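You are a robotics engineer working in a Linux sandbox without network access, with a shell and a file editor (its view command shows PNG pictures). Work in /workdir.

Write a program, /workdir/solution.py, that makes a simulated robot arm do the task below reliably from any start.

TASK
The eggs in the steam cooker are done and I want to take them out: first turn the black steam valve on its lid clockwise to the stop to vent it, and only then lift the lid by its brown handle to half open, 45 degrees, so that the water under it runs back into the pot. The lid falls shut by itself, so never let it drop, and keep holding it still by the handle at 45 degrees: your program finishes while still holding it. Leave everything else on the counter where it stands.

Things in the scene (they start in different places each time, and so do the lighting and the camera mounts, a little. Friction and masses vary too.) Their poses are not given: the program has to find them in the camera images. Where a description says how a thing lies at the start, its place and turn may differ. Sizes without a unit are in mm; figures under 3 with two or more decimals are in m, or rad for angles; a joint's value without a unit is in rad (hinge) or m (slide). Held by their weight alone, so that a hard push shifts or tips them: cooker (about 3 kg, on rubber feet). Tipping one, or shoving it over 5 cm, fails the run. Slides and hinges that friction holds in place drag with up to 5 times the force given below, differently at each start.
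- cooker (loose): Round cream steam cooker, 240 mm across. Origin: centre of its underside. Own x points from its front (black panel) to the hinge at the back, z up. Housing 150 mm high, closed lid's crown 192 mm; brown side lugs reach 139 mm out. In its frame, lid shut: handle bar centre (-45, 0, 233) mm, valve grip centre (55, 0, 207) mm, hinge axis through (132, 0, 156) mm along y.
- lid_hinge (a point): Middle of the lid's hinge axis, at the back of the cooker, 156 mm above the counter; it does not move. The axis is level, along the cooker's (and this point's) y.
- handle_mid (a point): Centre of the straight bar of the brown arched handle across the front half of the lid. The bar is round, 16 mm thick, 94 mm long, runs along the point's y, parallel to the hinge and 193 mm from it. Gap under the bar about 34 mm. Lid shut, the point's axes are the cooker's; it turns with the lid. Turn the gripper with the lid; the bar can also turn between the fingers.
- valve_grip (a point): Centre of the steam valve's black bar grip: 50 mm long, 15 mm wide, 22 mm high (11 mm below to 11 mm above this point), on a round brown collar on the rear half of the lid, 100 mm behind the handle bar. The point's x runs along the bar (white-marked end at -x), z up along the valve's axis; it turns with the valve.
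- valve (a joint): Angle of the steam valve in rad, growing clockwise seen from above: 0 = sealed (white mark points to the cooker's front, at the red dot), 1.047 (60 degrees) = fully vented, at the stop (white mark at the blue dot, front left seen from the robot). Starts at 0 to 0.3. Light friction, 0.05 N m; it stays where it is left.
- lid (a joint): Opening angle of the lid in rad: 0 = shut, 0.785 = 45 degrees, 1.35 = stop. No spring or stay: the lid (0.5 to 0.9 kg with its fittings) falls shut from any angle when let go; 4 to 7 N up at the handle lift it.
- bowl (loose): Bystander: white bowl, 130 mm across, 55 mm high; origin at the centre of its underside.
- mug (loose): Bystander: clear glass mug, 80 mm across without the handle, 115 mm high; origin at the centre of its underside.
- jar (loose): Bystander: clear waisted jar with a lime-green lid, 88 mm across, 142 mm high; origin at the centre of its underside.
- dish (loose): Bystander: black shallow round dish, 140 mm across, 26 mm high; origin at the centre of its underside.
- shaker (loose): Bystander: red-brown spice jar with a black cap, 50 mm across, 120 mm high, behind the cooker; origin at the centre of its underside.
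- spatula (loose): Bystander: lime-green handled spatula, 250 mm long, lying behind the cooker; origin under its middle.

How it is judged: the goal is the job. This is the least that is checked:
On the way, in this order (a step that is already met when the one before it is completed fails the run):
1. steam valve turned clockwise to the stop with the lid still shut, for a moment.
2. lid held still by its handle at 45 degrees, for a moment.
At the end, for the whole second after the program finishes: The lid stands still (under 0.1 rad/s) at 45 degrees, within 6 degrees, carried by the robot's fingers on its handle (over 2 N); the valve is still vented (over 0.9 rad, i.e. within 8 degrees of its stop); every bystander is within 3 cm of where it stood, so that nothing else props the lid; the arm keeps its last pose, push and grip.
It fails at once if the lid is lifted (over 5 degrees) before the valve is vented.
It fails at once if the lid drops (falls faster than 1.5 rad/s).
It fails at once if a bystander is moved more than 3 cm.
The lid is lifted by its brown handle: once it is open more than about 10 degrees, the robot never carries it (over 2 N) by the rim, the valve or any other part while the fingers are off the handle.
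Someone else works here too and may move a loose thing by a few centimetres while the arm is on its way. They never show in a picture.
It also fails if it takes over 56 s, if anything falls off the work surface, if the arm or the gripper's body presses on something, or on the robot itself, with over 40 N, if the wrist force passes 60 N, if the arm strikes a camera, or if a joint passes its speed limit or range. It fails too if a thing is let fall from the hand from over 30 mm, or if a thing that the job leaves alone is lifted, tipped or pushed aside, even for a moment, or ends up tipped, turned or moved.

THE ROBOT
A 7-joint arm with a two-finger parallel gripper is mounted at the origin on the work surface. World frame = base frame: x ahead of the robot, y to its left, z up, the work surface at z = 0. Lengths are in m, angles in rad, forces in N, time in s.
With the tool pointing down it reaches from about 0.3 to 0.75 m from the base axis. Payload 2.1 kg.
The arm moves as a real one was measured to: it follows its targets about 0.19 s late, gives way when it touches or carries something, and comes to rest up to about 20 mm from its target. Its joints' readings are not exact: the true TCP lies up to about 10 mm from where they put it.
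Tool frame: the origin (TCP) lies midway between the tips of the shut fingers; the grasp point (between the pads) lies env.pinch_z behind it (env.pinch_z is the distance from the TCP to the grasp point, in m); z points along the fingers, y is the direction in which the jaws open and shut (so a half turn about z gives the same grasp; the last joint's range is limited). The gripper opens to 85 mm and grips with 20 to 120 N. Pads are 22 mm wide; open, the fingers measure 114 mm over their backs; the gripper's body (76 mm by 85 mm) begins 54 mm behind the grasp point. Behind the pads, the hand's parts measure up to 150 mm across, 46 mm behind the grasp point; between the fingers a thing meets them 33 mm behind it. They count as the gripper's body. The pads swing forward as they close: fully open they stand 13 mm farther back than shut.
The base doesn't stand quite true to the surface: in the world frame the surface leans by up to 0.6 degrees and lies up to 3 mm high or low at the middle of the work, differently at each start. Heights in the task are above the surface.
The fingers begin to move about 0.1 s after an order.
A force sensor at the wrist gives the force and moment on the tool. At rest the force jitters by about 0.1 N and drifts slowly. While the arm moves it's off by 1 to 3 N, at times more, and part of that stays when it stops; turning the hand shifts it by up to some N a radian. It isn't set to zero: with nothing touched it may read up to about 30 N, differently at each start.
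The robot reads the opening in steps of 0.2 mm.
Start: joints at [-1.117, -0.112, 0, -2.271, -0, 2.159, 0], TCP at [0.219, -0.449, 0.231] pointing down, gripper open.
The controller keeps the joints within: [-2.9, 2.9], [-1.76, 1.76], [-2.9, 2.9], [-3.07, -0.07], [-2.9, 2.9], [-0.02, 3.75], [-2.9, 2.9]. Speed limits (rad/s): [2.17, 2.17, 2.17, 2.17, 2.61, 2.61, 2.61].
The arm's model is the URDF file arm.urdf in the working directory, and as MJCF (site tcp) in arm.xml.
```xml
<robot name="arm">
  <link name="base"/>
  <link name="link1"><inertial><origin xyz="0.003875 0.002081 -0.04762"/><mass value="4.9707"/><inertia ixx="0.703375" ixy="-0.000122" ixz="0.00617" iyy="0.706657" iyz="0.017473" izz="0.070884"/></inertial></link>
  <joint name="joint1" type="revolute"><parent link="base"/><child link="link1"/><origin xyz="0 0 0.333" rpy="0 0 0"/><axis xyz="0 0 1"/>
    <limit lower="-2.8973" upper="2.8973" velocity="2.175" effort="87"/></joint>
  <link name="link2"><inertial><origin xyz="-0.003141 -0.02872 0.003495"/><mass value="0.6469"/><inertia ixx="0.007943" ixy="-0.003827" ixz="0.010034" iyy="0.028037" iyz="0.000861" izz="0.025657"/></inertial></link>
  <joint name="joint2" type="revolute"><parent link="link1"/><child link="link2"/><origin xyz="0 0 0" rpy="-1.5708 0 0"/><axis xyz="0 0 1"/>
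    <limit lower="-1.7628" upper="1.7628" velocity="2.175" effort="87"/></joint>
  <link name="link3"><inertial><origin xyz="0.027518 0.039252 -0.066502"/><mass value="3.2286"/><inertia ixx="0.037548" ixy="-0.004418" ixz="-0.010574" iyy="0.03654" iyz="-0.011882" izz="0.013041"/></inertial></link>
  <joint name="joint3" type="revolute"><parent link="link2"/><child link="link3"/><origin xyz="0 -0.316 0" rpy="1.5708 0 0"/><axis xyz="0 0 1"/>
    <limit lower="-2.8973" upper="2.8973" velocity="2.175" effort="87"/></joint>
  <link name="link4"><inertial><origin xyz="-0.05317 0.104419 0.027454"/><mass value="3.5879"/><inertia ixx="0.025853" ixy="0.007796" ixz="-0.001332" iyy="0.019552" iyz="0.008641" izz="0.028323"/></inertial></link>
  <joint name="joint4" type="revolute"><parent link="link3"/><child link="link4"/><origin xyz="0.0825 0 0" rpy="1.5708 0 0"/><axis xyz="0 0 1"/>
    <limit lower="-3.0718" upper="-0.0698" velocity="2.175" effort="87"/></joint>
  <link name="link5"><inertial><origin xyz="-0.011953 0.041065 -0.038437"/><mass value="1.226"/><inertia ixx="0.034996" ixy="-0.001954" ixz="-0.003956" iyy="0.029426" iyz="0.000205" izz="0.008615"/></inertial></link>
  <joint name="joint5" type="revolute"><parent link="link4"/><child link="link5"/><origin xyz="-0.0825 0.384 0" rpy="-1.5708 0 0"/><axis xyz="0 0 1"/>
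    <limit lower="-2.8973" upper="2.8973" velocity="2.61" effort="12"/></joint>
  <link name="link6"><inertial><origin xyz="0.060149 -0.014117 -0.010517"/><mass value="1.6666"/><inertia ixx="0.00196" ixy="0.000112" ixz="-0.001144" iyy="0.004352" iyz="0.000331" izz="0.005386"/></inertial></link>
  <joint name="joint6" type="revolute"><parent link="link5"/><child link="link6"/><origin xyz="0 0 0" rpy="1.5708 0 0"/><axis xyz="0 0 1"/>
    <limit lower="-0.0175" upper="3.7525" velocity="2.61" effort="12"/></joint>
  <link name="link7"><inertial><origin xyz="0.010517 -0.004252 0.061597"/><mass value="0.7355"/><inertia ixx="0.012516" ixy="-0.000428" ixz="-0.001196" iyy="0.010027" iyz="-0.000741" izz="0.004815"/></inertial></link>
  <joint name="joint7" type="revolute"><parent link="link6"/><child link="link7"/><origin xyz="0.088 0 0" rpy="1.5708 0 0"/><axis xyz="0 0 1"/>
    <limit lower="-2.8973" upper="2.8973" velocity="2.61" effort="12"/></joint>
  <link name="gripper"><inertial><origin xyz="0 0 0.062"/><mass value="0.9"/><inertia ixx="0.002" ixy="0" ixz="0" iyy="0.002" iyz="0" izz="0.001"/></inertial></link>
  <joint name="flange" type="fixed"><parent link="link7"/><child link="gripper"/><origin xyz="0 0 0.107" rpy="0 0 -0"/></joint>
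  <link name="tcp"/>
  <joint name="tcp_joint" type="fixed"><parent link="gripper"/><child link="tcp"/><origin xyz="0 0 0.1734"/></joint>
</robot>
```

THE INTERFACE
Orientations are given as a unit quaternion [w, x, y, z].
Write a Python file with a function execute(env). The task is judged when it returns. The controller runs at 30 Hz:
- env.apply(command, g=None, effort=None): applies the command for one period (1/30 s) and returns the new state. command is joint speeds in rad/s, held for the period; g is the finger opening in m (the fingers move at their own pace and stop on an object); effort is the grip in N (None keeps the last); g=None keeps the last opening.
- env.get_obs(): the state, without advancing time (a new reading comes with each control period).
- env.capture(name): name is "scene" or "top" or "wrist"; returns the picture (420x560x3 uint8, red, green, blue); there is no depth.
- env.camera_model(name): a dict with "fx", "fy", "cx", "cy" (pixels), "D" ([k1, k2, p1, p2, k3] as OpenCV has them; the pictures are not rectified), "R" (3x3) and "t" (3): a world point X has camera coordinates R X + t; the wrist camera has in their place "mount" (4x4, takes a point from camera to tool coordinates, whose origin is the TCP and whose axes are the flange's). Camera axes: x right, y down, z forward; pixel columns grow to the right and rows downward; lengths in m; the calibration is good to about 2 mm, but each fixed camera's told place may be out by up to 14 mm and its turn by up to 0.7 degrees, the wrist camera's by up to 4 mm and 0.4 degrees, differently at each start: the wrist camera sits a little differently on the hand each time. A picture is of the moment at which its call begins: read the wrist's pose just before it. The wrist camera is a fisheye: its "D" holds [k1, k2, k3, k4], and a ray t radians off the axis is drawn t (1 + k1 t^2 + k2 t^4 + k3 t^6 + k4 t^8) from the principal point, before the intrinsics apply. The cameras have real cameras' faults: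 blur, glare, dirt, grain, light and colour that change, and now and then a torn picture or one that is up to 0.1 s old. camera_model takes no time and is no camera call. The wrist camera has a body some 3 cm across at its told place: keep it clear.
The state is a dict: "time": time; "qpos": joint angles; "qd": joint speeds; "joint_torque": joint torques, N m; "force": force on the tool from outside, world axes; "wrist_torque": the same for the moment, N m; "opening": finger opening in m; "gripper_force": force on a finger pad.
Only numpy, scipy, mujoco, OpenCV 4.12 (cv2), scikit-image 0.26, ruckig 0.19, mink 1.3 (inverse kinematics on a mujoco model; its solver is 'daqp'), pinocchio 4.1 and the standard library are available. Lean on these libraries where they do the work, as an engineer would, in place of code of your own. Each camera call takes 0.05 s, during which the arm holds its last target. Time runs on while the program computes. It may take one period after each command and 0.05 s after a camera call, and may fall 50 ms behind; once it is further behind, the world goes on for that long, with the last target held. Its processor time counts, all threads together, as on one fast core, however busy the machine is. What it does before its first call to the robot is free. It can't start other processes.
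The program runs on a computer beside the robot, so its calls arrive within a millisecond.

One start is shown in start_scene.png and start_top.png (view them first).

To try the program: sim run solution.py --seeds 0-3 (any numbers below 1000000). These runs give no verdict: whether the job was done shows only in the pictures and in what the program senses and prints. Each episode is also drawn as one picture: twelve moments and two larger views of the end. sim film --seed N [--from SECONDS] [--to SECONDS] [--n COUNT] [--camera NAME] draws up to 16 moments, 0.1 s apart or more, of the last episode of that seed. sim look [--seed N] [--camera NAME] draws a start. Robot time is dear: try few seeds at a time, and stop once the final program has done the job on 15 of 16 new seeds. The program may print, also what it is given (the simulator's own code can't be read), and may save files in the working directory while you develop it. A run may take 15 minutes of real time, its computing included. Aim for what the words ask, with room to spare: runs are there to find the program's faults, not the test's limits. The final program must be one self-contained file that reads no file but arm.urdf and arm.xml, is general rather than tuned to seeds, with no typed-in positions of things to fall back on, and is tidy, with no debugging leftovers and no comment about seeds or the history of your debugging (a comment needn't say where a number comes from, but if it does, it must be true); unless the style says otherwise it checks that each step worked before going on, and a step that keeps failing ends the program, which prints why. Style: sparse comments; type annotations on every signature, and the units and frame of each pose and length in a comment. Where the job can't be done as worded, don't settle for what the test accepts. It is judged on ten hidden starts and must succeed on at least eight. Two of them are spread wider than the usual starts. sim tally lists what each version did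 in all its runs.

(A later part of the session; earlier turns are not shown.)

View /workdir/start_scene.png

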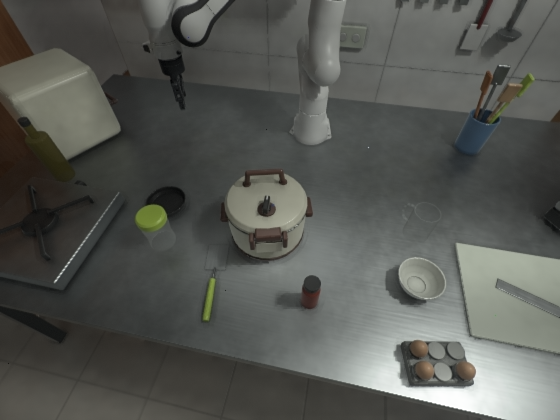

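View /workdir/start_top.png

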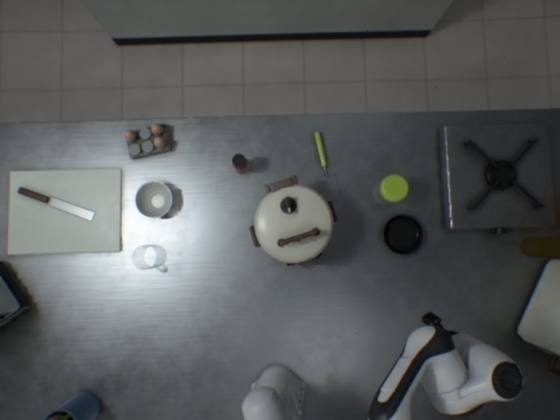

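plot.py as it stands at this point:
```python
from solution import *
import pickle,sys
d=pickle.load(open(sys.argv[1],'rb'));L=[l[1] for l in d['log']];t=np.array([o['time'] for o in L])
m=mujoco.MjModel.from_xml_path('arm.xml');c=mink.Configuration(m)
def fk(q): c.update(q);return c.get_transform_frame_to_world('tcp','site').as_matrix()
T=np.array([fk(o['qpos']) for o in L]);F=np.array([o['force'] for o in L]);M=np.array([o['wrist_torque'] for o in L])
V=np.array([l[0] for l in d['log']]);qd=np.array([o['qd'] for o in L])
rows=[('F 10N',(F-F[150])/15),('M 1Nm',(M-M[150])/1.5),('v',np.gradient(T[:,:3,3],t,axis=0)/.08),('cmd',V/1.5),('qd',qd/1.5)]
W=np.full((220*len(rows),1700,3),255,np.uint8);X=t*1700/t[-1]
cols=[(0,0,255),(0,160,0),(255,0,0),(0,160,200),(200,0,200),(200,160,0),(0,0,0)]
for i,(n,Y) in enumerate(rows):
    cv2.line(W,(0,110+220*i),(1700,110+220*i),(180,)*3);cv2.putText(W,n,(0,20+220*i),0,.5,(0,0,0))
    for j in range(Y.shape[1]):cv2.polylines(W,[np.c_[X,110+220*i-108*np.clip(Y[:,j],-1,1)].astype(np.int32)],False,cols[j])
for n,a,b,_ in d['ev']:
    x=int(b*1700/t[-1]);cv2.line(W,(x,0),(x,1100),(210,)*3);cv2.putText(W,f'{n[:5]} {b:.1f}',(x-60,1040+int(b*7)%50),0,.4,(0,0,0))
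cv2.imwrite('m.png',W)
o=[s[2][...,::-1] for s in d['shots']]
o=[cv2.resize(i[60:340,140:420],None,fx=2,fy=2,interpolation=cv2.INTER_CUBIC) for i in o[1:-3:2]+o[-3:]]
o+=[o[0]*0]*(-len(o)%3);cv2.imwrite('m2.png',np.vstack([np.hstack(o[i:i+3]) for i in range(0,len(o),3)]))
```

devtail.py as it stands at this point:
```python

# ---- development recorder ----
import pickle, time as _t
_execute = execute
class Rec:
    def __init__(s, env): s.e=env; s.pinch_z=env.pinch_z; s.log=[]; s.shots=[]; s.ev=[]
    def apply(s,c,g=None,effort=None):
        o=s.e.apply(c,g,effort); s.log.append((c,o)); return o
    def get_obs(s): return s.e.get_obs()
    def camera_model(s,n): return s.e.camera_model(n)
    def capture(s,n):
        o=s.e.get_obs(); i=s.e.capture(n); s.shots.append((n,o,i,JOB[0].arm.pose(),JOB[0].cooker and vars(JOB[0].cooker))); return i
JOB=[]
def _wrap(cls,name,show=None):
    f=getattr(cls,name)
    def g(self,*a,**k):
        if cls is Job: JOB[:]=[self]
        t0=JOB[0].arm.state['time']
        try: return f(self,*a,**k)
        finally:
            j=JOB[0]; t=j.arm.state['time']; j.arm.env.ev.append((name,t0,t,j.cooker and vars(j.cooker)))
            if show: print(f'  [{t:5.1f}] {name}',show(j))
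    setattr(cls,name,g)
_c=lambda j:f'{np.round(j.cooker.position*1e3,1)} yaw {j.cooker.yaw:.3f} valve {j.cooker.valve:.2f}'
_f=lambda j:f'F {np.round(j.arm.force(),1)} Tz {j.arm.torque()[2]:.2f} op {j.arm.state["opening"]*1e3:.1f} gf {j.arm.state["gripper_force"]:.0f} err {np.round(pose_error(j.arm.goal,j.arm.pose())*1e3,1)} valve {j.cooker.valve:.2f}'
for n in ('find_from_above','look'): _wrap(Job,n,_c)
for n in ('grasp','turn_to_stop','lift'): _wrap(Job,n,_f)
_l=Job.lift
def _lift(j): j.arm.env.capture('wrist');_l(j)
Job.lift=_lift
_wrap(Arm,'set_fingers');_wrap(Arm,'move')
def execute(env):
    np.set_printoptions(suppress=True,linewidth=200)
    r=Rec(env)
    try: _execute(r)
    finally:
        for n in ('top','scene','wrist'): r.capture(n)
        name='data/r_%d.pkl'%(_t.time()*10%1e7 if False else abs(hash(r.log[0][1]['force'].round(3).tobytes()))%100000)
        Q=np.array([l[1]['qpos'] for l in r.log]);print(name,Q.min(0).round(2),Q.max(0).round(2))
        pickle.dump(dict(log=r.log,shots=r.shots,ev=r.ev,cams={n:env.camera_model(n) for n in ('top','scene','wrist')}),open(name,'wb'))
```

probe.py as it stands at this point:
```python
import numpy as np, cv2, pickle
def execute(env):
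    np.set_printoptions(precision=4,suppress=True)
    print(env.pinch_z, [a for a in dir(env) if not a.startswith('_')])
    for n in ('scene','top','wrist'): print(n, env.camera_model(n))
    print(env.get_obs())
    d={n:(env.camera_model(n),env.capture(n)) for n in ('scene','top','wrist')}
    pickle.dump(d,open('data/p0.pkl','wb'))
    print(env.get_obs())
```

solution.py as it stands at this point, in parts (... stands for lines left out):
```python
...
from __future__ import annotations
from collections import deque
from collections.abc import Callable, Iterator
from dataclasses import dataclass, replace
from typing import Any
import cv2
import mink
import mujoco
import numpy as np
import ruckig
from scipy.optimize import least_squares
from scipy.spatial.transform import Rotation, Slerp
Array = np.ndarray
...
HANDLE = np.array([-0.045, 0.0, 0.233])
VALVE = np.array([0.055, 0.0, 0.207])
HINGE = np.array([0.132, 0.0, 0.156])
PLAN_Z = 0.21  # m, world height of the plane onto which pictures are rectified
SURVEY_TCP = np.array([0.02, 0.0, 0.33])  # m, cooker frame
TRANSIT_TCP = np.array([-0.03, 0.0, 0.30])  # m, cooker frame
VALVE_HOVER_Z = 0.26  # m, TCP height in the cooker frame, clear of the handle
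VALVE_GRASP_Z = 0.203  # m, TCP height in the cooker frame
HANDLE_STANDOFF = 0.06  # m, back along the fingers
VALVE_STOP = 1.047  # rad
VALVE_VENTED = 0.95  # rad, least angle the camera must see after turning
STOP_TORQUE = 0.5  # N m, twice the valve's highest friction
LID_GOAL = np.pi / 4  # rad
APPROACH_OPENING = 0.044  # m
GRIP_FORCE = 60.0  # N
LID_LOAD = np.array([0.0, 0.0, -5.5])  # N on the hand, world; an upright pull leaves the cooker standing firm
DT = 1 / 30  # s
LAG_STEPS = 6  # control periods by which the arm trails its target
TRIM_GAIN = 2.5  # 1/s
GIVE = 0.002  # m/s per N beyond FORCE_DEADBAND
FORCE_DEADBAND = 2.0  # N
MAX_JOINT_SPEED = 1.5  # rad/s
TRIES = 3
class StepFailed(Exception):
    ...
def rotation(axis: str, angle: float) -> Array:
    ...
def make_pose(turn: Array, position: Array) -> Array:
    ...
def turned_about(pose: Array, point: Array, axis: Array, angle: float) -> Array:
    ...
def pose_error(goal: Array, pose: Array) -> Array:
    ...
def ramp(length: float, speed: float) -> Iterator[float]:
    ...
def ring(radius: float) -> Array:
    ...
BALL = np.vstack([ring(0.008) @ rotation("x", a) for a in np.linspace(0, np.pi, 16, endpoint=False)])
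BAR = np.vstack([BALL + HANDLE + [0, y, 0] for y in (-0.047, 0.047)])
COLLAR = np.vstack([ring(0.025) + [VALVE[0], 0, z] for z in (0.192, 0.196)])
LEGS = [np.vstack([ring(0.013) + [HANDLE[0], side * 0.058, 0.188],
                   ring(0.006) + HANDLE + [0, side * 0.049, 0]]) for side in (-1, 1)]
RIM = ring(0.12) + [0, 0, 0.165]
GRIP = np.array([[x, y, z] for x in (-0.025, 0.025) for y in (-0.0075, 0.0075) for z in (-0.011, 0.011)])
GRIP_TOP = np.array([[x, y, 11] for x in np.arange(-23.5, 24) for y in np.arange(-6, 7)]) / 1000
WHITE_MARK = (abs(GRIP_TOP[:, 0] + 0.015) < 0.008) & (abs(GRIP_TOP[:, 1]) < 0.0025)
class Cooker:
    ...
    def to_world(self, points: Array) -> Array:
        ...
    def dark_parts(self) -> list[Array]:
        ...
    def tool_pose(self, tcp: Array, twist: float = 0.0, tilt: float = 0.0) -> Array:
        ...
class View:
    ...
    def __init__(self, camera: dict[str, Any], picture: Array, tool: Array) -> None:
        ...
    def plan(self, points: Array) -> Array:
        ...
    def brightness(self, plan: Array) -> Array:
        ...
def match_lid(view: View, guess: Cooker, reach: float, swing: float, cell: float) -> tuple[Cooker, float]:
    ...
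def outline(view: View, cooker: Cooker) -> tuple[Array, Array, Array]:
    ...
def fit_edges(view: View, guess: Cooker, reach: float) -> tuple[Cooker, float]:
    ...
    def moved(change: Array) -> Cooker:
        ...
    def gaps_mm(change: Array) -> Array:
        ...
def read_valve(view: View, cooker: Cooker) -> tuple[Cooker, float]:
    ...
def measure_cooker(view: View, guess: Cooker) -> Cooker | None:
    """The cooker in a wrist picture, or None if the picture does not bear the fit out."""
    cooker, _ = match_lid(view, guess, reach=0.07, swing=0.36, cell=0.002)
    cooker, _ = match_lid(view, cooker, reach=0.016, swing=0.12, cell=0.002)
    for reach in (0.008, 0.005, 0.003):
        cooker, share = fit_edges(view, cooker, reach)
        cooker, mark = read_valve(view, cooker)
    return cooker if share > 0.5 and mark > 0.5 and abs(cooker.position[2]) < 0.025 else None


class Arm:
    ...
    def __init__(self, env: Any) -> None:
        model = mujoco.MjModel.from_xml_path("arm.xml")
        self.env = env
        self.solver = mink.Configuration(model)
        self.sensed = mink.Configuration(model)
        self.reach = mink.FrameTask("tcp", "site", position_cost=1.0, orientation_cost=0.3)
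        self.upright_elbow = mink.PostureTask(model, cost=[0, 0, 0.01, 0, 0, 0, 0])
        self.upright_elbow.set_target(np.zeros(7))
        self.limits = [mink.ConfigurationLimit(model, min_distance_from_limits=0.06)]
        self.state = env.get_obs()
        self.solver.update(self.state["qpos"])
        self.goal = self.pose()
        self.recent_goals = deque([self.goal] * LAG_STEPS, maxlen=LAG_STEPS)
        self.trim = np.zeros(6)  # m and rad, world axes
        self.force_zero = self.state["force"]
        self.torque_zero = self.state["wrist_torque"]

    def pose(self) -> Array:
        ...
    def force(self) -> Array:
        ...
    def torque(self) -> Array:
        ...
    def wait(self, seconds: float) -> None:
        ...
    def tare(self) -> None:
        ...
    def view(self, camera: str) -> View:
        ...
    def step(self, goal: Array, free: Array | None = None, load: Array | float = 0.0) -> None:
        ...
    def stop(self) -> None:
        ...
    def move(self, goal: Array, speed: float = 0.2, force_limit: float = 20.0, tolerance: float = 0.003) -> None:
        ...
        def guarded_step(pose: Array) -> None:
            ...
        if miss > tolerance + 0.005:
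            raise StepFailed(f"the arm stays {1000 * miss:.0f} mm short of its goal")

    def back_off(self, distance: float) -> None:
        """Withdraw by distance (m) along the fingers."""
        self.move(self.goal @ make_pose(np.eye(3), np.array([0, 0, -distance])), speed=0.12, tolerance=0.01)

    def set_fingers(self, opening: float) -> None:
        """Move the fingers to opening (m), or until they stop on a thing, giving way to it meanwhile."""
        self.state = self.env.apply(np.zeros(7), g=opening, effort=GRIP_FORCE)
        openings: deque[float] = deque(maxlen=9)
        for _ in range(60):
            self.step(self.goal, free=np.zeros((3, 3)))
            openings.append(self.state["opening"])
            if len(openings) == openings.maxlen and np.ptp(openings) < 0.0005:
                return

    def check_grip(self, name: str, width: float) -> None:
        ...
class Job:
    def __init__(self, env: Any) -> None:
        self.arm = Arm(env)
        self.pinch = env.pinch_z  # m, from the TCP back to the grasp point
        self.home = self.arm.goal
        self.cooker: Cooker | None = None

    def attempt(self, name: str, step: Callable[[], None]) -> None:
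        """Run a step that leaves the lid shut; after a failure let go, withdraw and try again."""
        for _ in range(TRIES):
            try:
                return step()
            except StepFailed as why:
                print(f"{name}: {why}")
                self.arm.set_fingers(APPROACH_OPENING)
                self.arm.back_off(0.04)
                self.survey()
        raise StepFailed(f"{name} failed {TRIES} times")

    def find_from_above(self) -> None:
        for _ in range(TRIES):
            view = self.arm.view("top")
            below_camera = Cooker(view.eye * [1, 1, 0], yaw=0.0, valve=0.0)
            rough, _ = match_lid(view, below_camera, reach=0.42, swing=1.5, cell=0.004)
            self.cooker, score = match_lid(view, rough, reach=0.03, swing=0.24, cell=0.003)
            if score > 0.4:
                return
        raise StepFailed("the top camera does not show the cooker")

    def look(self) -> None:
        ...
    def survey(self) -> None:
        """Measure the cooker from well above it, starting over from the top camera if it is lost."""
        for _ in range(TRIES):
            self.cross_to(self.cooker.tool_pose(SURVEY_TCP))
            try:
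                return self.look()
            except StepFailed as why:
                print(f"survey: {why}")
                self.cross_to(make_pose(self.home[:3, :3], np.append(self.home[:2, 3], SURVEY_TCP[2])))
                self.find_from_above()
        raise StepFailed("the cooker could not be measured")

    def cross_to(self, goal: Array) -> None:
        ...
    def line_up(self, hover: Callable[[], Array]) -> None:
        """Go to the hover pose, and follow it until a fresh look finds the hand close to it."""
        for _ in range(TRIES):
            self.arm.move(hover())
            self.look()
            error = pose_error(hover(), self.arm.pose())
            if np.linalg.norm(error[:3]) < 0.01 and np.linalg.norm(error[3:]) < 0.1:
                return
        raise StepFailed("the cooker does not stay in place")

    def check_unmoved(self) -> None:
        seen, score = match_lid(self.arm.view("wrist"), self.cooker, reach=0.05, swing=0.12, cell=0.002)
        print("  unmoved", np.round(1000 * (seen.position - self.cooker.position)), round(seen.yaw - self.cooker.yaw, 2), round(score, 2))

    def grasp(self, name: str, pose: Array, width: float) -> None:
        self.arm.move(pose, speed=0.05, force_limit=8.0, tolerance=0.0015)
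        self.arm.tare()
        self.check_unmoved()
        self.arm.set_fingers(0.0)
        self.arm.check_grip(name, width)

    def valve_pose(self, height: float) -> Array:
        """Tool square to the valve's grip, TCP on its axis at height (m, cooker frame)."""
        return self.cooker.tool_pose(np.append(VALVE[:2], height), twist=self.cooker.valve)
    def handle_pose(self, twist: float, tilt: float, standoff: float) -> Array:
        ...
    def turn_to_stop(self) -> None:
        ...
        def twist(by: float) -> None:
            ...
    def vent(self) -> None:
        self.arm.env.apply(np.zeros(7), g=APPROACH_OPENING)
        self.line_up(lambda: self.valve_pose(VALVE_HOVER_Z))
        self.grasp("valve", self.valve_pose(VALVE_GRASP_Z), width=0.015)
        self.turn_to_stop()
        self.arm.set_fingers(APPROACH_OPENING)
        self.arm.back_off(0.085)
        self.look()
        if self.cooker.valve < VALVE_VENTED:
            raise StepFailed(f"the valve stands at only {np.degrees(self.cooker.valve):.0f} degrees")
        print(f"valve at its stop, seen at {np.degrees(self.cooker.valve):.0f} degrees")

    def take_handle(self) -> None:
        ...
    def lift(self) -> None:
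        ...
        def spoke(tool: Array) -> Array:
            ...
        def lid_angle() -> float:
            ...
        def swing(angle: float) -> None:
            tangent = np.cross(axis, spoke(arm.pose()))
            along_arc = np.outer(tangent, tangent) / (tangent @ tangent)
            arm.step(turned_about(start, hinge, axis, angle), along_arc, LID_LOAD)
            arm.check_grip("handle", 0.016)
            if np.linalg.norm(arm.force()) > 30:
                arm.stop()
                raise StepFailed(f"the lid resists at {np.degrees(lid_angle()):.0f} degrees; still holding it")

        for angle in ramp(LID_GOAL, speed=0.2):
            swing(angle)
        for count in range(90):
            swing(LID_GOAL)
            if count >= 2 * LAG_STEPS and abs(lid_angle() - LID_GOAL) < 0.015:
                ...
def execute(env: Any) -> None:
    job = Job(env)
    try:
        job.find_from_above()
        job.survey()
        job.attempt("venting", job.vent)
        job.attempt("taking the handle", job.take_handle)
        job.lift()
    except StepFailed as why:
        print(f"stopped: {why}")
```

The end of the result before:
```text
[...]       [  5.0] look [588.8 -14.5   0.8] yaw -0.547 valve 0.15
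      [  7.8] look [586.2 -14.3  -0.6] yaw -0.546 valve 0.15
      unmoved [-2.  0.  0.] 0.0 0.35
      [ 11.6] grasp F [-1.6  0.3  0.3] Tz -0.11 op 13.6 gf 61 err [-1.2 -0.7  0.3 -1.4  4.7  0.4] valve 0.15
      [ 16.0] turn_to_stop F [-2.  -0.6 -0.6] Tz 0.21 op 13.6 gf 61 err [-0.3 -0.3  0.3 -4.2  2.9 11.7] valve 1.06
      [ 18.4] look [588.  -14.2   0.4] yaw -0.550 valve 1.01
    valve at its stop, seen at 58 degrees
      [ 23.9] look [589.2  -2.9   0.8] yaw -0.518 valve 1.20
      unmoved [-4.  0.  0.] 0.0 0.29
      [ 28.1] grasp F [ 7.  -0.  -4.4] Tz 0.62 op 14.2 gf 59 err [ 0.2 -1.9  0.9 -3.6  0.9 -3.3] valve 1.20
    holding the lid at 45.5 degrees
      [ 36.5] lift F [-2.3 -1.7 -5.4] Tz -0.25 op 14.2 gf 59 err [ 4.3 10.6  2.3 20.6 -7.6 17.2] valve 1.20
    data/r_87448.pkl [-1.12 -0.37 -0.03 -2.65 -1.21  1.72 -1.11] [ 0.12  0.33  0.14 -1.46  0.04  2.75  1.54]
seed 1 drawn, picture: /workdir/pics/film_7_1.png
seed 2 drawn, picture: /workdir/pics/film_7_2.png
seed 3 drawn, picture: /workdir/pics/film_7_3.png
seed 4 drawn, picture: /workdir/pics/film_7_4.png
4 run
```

```bash
cd /workdir; cat > sweep.py <<'E'
import solution as S
from solution import *
import io,contextlib,itertools,sys
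from multiprocessing import Pool
class E:
    pinch_z=.0187
    def __init__(s): s.q=np.array([-1.117,-.112,0,-2.271,0,2.159,0]);s.Q=[];s.h=deque([s.q]*6,maxlen=6)
    def get_obs(s): return dict(qpos=s.h[0].copy(),force=np.array([0,0,-5.5*s.l]),wrist_torque=np.zeros(3),opening=.016,gripper_force=50)
    def apply(s,v,g=None,effort=None): s.q=s.q+v*DT;s.h.append(s.q);s.Q.append(s.q);return s.get_obs()
    l=0
def run(a):
    (x,y,yaw),c5,tl=a
    e=E();j=Job(e);j.cooker=Cooker(np.array([x,y,0]),yaw,1.05);j.look=j.check_unmoved=lambda:None
    if c5 is not None:
        j.arm.upright_elbow.set_cost([0,0,.01,0,c5,0,0])
        hp=j.handle_pose;j.handle_pose=lambda tw,ti,s:hp(tw,np.interp(np.hypot(x,y),*tl),s)
    ok=1;n=0
    try:
      with contextlib.redirect_stdout(io.StringIO()):
        j.cross_to(j.cooker.tool_pose(SURVEY_TCP));j.arm.move(j.valve_pose(.203));j.arm.back_off(.085);j.take_handle();n=len(e.Q);e.l=1;j.lift()
    except StepFailed as w: ok=0
    Q=np.array(e.Q);v=abs(np.diff(Q,axis=0)).max(1)*30
    return ok,v[:n].max() if n else 9,v[n:].max(),Q[:,3].min(),Q[:,3].max(),Q[:,5].max(),abs(Q[:,6]).max()
if __name__=='__main__':
  np.set_printoptions(precision=2,suppress=True,linewidth=200)
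  P=[(x,y,np.arctan2(y,x)+d) for x in (.43,.5,.58,.63,.67) for y in (.1,) for d in (-.9,-.4,-.16,-.14,0,.15,.4,.9)]
  for c5,tl in eval(sys.argv[1]):
    R=np.array(Pool(4).map(run,[(p,c5,tl) for p in P])).reshape(5,8,-1)
    print(c5,tl);print(np.c_[R[...,0].sum(1),R[...,1].max(1),R[...,2].max(1),R[...,3].min(1),R[...,4:].max(1)])
E
OMP_NUM_THREADS=1 python sweep.py "[(c,t) for t in (([.45,.63],[-.4,-.8]),([.45,.55,.67],[-.35,-.45,-.7])) for c in (0,.01,.02)]"
cat > angle.py <<'E'
from solution import *
import pickle,sys
# overlay the lid's rim at 39/45/51 deg on the last top and scene pictures; wrist at grasp vs end
rows=[]
for f in sys.argv[1:]:
    d=pickle.load(open(f,'rb'));S=d['shots'];ev=[e for e in d['ev'] if e[0]=='look']
    c=Cooker(**ev[1][3]);row=[]
    for k,n in ((-3,'top'),(-2,'scene')):
        cam=d['cams'][n];v=View(cam,S[k][2],None)
        pr=lambda X:cv2.projectPoints(X,cv2.Rodrigues(cam['R'])[0],cam['t'],v.matrix,v.distortion)[0][:,0]
        ctr=pr(c.to_world(np.array([[0.02,0,.2]])))[0].astype(int)-70
        im=cv2.resize(S[k][2][ctr[1]:ctr[1]+140,ctr[0]:ctr[0]+140,::-1],None,fx=3,fy=3,interpolation=cv2.INTER_CUBIC)
        im=(255*(im/255)**.7).astype(np.uint8);row.append(im)
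    for k in (-4,-1): row.append(cv2.resize(S[k][2][90:300,175:385,::-1],None,fx=2,fy=2))
    rows.append(np.hstack(row))
    # lid orientation in the hand at grasp and at the end, and hand rotation by FK
    a,b=S[-4],S[-1];print(f,'hand turned',np.degrees(np.linalg.norm(pose_error(b[3],a[3])[3:])).round(1))
cv2.imwrite('m2.png',np.vstack(rows))
E
python angle.py data/r_22114.pkl data/r_21333.pkl data/r_46265.pkl data/r_87448.pkl; python - <<'E'
import shutil;shutil.copy('m2.png','m3.png')
E
python plot.py data/r_87448.pkl
```

View /workdir/m3.png

View /workdir/m.png

```text
0 ([0.45, 0.63], [-0.4, -0.8])
[[ 8.    1.25  0.39 -2.96 -1.69  2.7   1.86]
 [ 8.    1.27  0.46 -2.89 -1.55  2.98  2.01]
 [ 8.    1.5   1.5  -2.83 -1.41  3.3   2.84]
 [ 8.    1.5   1.5  -2.75 -1.28  3.44  2.63]
 [ 8.    1.5   1.5  -2.64 -0.95  3.6   2.84]]
0.01 ([0.45, 0.63], [-0.4, -0.8])
[[ 8.    1.25  0.39 -2.96 -1.69  2.7   1.86]
 [ 8.    1.27  0.44 -2.89 -1.55  2.98  1.87]
 [ 8.    1.5   1.03 -2.83 -1.41  3.3   1.96]
 [ 8.    1.5   1.5  -2.75 -1.28  3.44  2.19]
 [ 8.    1.5   1.5  -2.64 -0.88  3.4   2.84]]
0.02 ([0.45, 0.63], [-0.4, -0.8])
[[ 8.    1.25  0.39 -2.96 -1.69  2.7   1.86]
 [ 8.    1.27  0.53 -2.89 -1.55  2.98  1.87]
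 [ 8.    1.5   0.68 -2.83 -1.41  3.3   1.88]
 [ 8.    1.5   1.44 -2.75 -1.28  3.44  1.96]
 [ 8.    1.5   0.91 -2.64 -0.94  3.4   2.19]]
0 ([0.45, 0.55, 0.67], [-0.35, -0.45, -0.7])
[[ 8.    1.25  0.4  -2.92 -1.64  2.63  1.86]
 [ 8.    1.26  0.49 -2.77 -1.37  2.78  1.88]
 [ 8.    1.43  0.66 -2.66 -1.05  2.98  2.03]
 [ 8.    1.5   0.86 -2.61 -0.83  3.14  2.33]
 [ 8.    1.5   1.41 -2.56 -0.47  3.22  2.63]]
0.01 ([0.45, 0.55, 0.67], [-0.35, -0.45, -0.7])
[[ 8.    1.25  0.4  -2.92 -1.64  2.63  1.86]
 [ 8.    1.26  0.49 -2.77 -1.37  2.78  1.87]
 [ 8.    1.43  0.66 -2.66 -1.05  2.98  1.96]
 [ 8.    1.5   0.83 -2.61 -0.83  3.14  2.32]
 [ 8.    1.5   1.41 -2.56 -0.47  3.22  2.59]]
0.02 ([0.45, 0.55, 0.67], [-0.35, -0.45, -0.7])
[[ 8.    1.25  0.4  -2.92 -1.64  2.63  1.86]
 [ 8.    1.26  0.49 -2.77 -1.37  2.78  1.87]
 [ 8.    1.43  0.71 -2.66 -1.05  2.98  1.88]
 [ 8.    1.5   1.5  -2.61 -0.83  3.14  2.1 ]
 [ 8.    1.5   1.41 -2.56 -0.47  3.22  2.08]]
data/r_22114.pkl hand turned 44.5
data/r_21333.pkl hand turned 45.8
data/r_46265.pkl hand turned 44.8
data/r_87448.pkl hand turned 44.8
```

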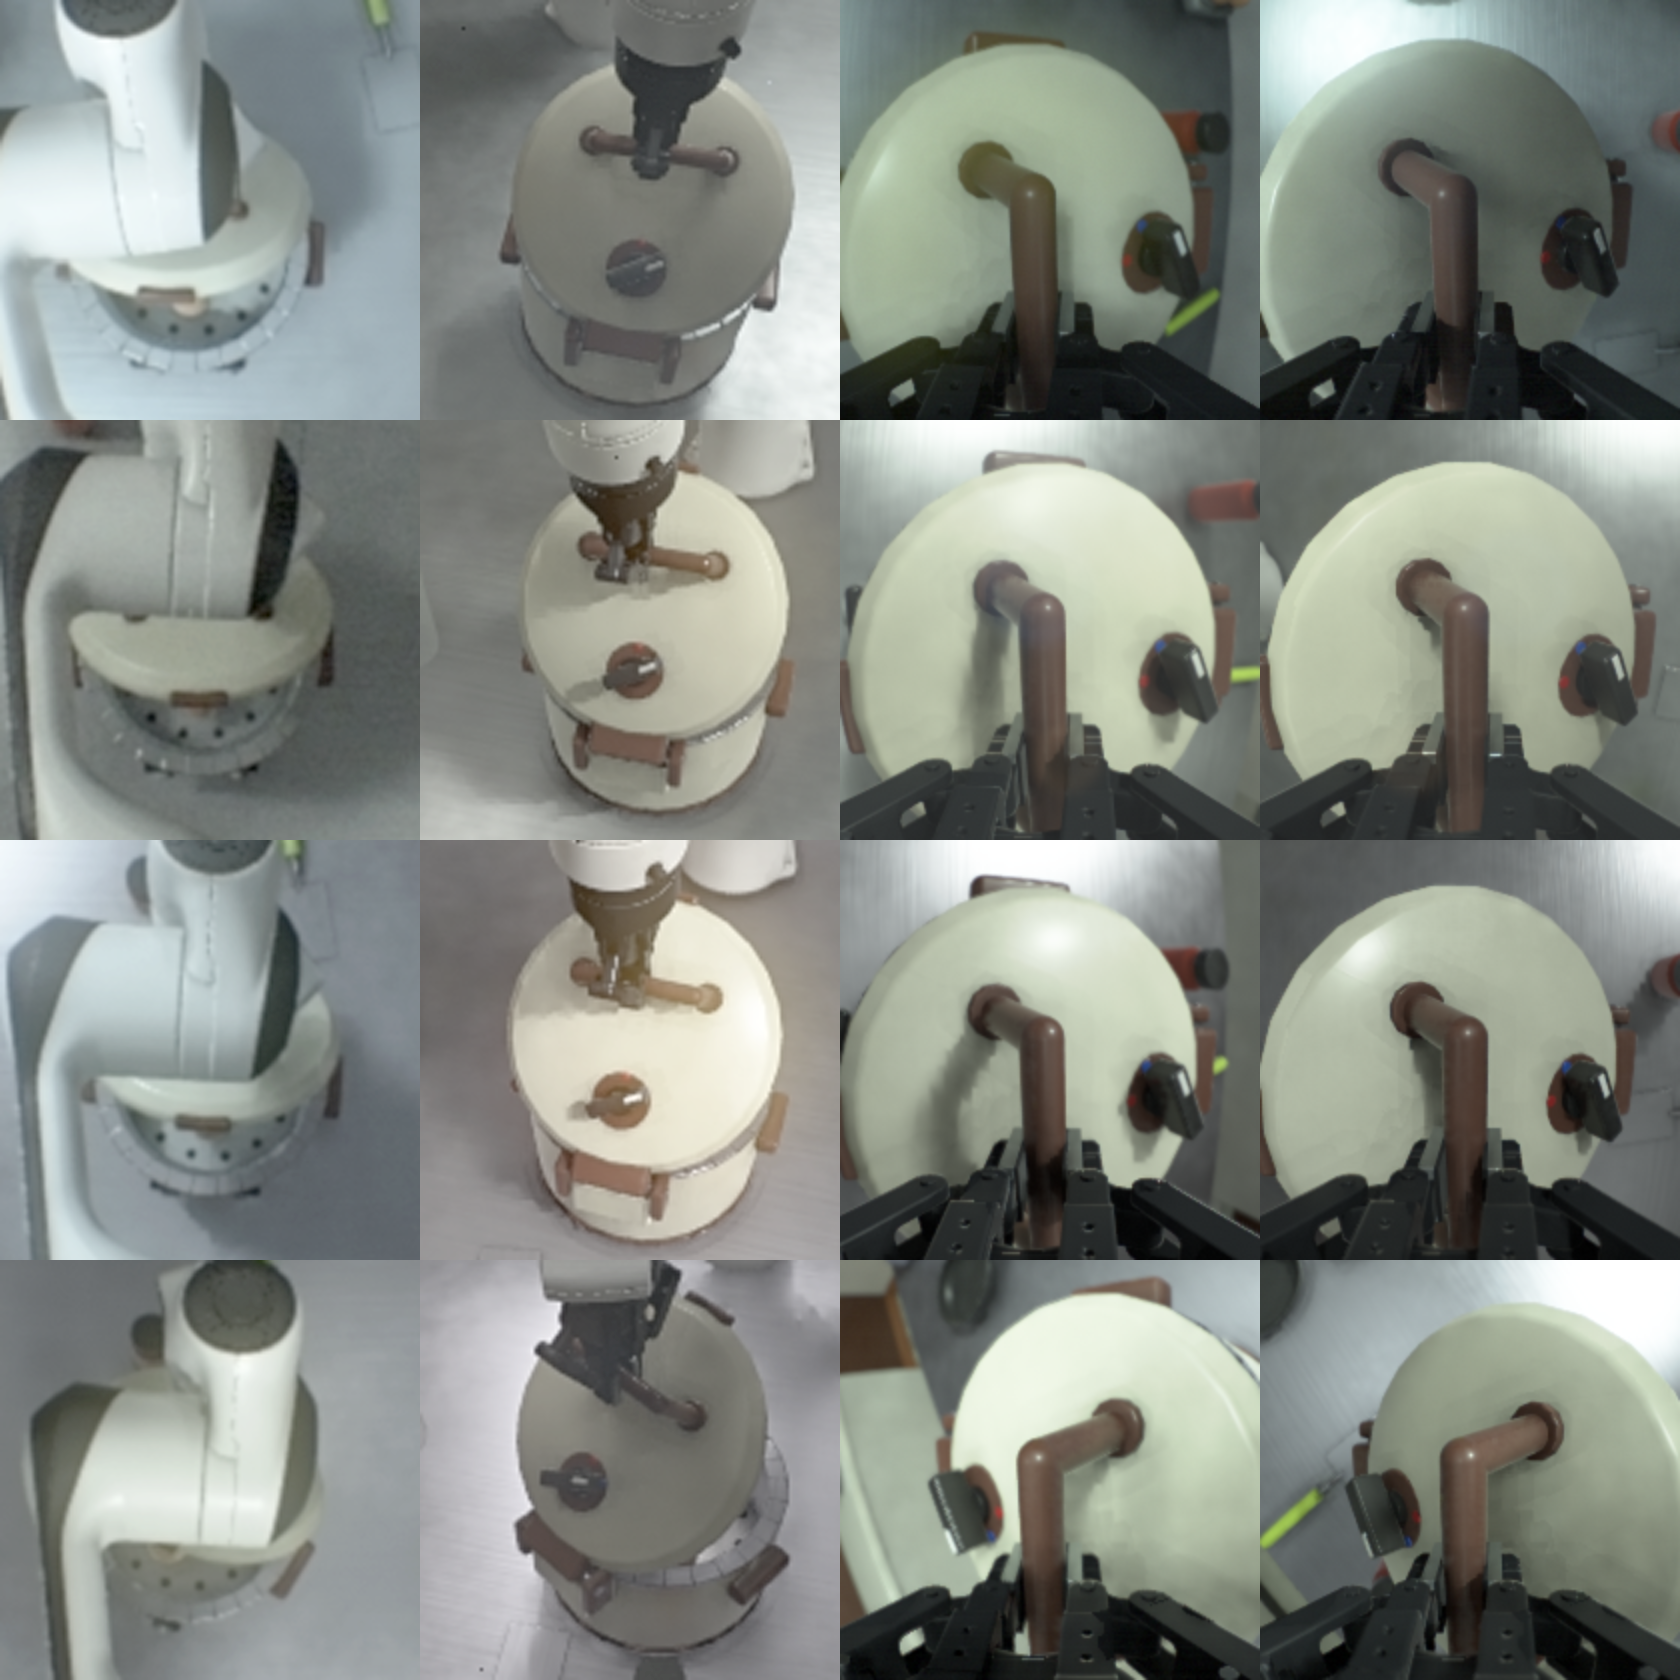

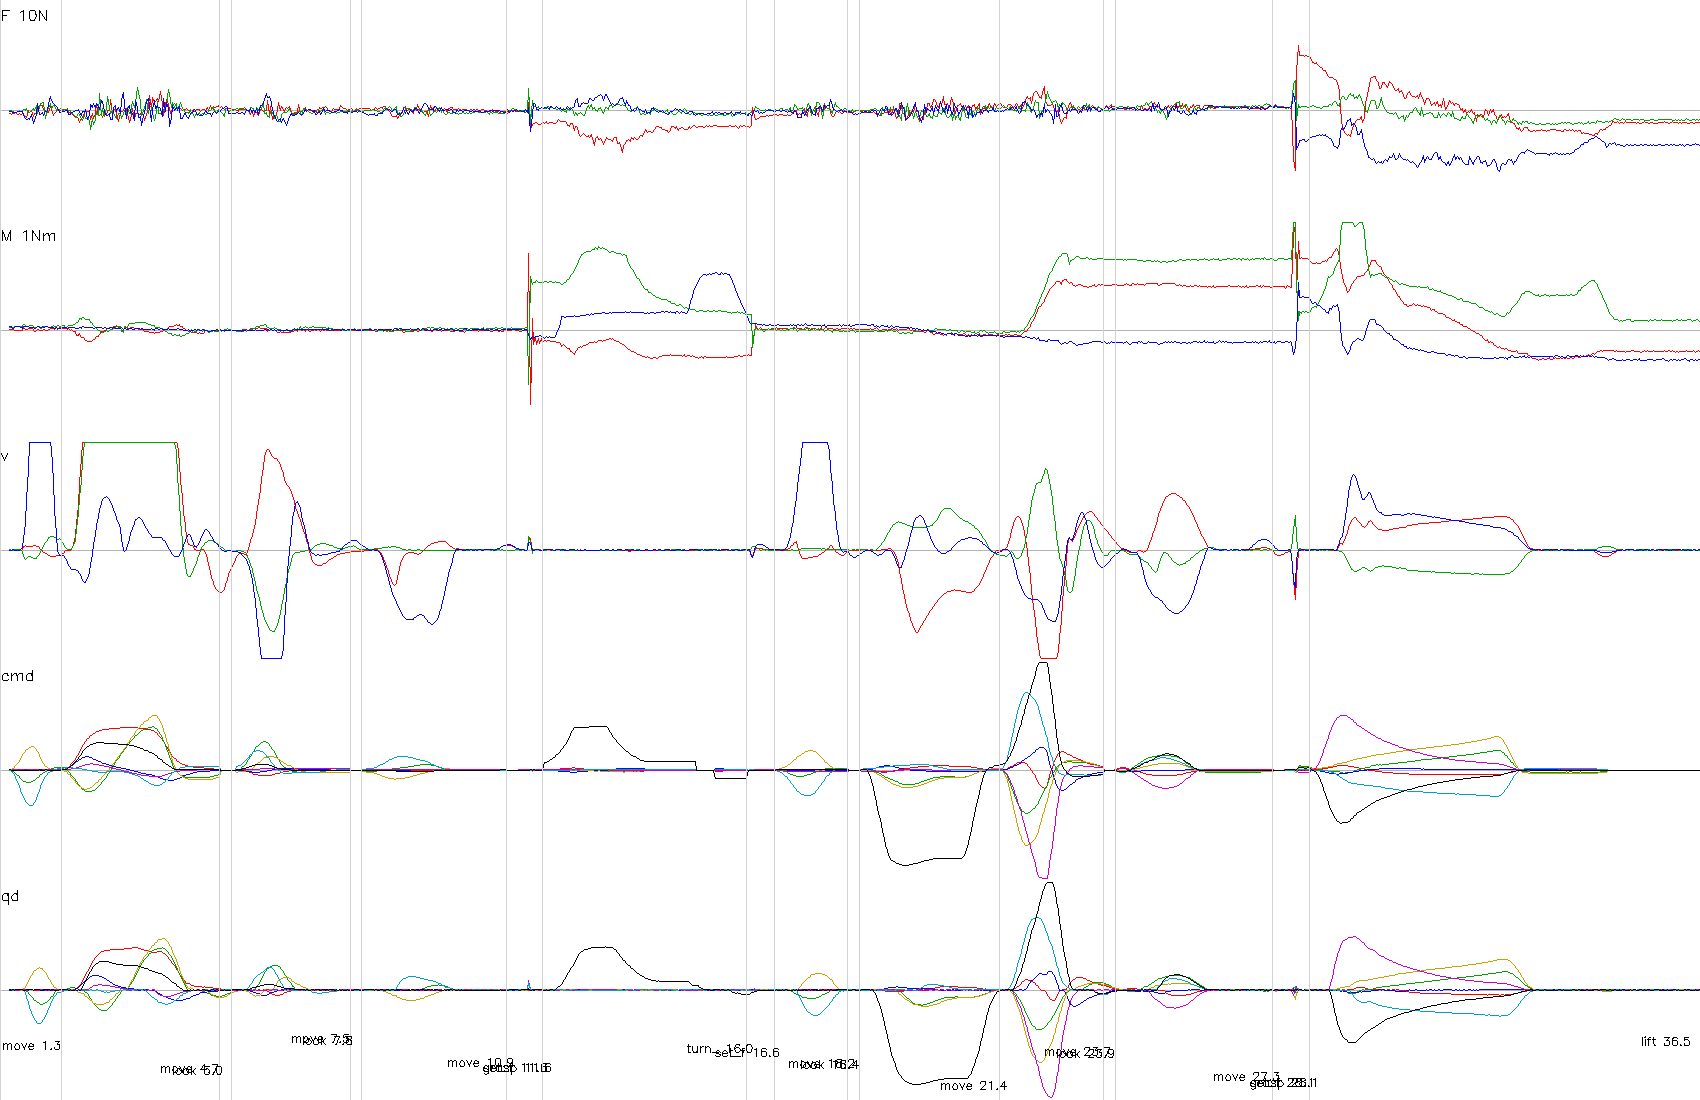

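```bash
cd /workdir; python - <<'E'
s=open('solution.py').read()
def r(a,b,n=1):
    global s
    assert s.count(a)==n,a
    s=s.replace(a,b)
r("[0.45, 0.63], [-0.4, -0.8]","[0.45, 0.55, 0.67], [-0.35, -0.47, -0.72]")
r("cost=[0, 0, 0.01, 0, 0, 0, 0]","cost=[0, 0, 0.01, 0, 0.01, 0, 0]")
r("upright_elbow","posture",3)
i=s.index('    def check_unmoved');j=s.index('    def grasp(self')
s=s[:i]+'''    def check_unmoved(self) -> None:
        """Fail if the lid shows clearly better somewhere else than where it was last measured."""
        view = self.arm.view("wrist")
        _, here = match_lid(view, self.cooker, reach=0.006, swing=0.06, cell=0.002)
        _, anywhere = match_lid(view, self.cooker, reach=0.05, swing=0.18, cell=0.002)
        if anywhere > here + 0.05:
            raise StepFailed("the cooker is no longer where it was measured")

'''+s[j:]
r("reach=0.07, swing=0.36","reach=0.09, swing=0.36")
r("self.arm.back_off(0.04)","self.arm.back_off(0.06)")
r("np.linalg.norm(error[:3]) < 0.01 and","np.linalg.norm(error[:3]) < 0.012 and")
r("abs(lid_angle() - LID_GOAL) < 0.015","abs(lid_angle() - LID_GOAL) < 0.02")
r("        self.cooker: Cooker | None = None\n","        self.cooker = self.find_from_above()\n")
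r("def find_from_above(self) -> None:","def find_from_above(self) -> Cooker:")
r('''            self.cooker, score = match_lid(view, rough, reach=0.03, swing=0.24, cell=0.003)
            if score > 0.4:
                return
''','''            cooker, score = match_lid(view, rough, reach=0.03, swing=0.24, cell=0.003)
            if score > 0.35:
                return cooker
''')
r("                self.find_from_above()\n","                self.cooker = self.find_from_above()\n")
r('''    job = Job(env)
    try:
        job.find_from_above()
''','''    try:
        job = Job(env)
''')
r('''    def set_fingers(self''','''    def start_fingers(self, opening: float) -> None:
        """Send the fingers toward opening (m) without waiting for them."""
        self.state = self.env.apply(np.zeros(7), g=opening, effort=GRIP_FORCE)

    def set_fingers(self''')
r('''meanwhile."""
        self.state = self.env.apply(np.zeros(7), g=opening, effort=GRIP_FORCE)
''','''meanwhile."""
        self.start_fingers(opening)
''')
r("self.arm.env.apply(np.zeros(7), g=APPROACH_OPENING)","self.arm.start_fingers(APPROACH_OPENING)")
open('solution.py','w').write(s)
s=open('devtail.py').read()
s=s.replace("JOB[0].cooker and vars(JOB[0].cooker)","vars(JOB[0].cooker) if hasattr(JOB[0],'cooker') else None").replace("j.cooker and vars(j.cooker)","vars(j.cooker) if hasattr(j,'cooker') else None")
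s=s.replace("for n in ('find_from_above','look'): _wrap(Job,n,_c)","_wrap(Job,'find_from_above');_wrap(Job,'look',_c)")
open('devtail.py','w').write(s)
E
for s in $(seq 100 123); do sim look --seed $s --camera top; done | awk '{print $2}' > looks.txt
cat > top.py <<'E'
from solution import *
import pickle
m=pickle.load(open('data/p0.pkl','rb'))['top'][0];o=[]
for f in open('looks.txt').read().split():
    im=cv2.imread(f);view=View(m,im[...,::-1].copy(),None)
    r,s=match_lid(view,Cooker(view.eye*[1,1,0],0,0),.42,1.5,.004);c,s=match_lid(view,r,.03,.24,.003);print(c.position.round(3),round(c.yaw,2),round(s,2))
    for X in (RIM,HANDLE[None],VALVE[None]):
        for p in cv2.projectPoints(c.to_world(X),cv2.Rodrigues(m['R'])[0],m['t'],view.matrix,view.distortion)[0][:,0]: cv2.circle(im,tuple(p.round().astype(int).tolist()),1,(0,0,255),-1)
    o.append(im[110:330,140:420])
cv2.imwrite('m.png',np.vstack([np.hstack(o[i:i+6]) for i in range(0,24,6)]))
E
python top.py
```

View /workdir/m.png

```text
[0.47  0.146 0.   ] -0.3 0.57
[0.55  0.071 0.   ] 0.42 0.73
[ 0.554 -0.021  0.   ] -0.54 0.63
[ 0.585 -0.06   0.   ] 0.72 0.72
[0.477 0.015 0.   ] -0.48 0.73
[0.482 0.147 0.   ] -0.12 0.56
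[ 0.474 -0.089  0.   ] 0.06 0.68
[ 0.478 -0.021  0.   ] 0.12 0.52
[ 0.57 -0.08  0.  ] 0.12 0.5
[0.562 0.015 0.   ] -0.42 0.69
[0.487 0.014 0.   ] 0.36 0.64
[ 0.545 -0.148  0.   ] 0.3 0.62
[ 0.554 -0.009  0.   ] -0.24 0.68
[ 0.51  -0.168  0.   ] -0.18 0.57
[ 0.406 -0.187  0.   ] 0.06 0.6
[0.482 0.008 0.   ] 0.42 0.59
[0.518 0.063 0.   ] 0.18 0.56
[ 0.51  -0.049  0.   ] 0.66 0.64
[0.561 0.11  0.   ] -0.6 0.58
[0.549 0.086 0.   ] -0.36 0.74
[ 0.49  -0.192  0.   ] -0.24 0.49
[0.518 0.003 0.   ] 0.24 0.69
[ 0.574 -0.097  0.   ] -0.66 0.71
[ 0.502 -0.2    0.   ] -0.66 0.61
```

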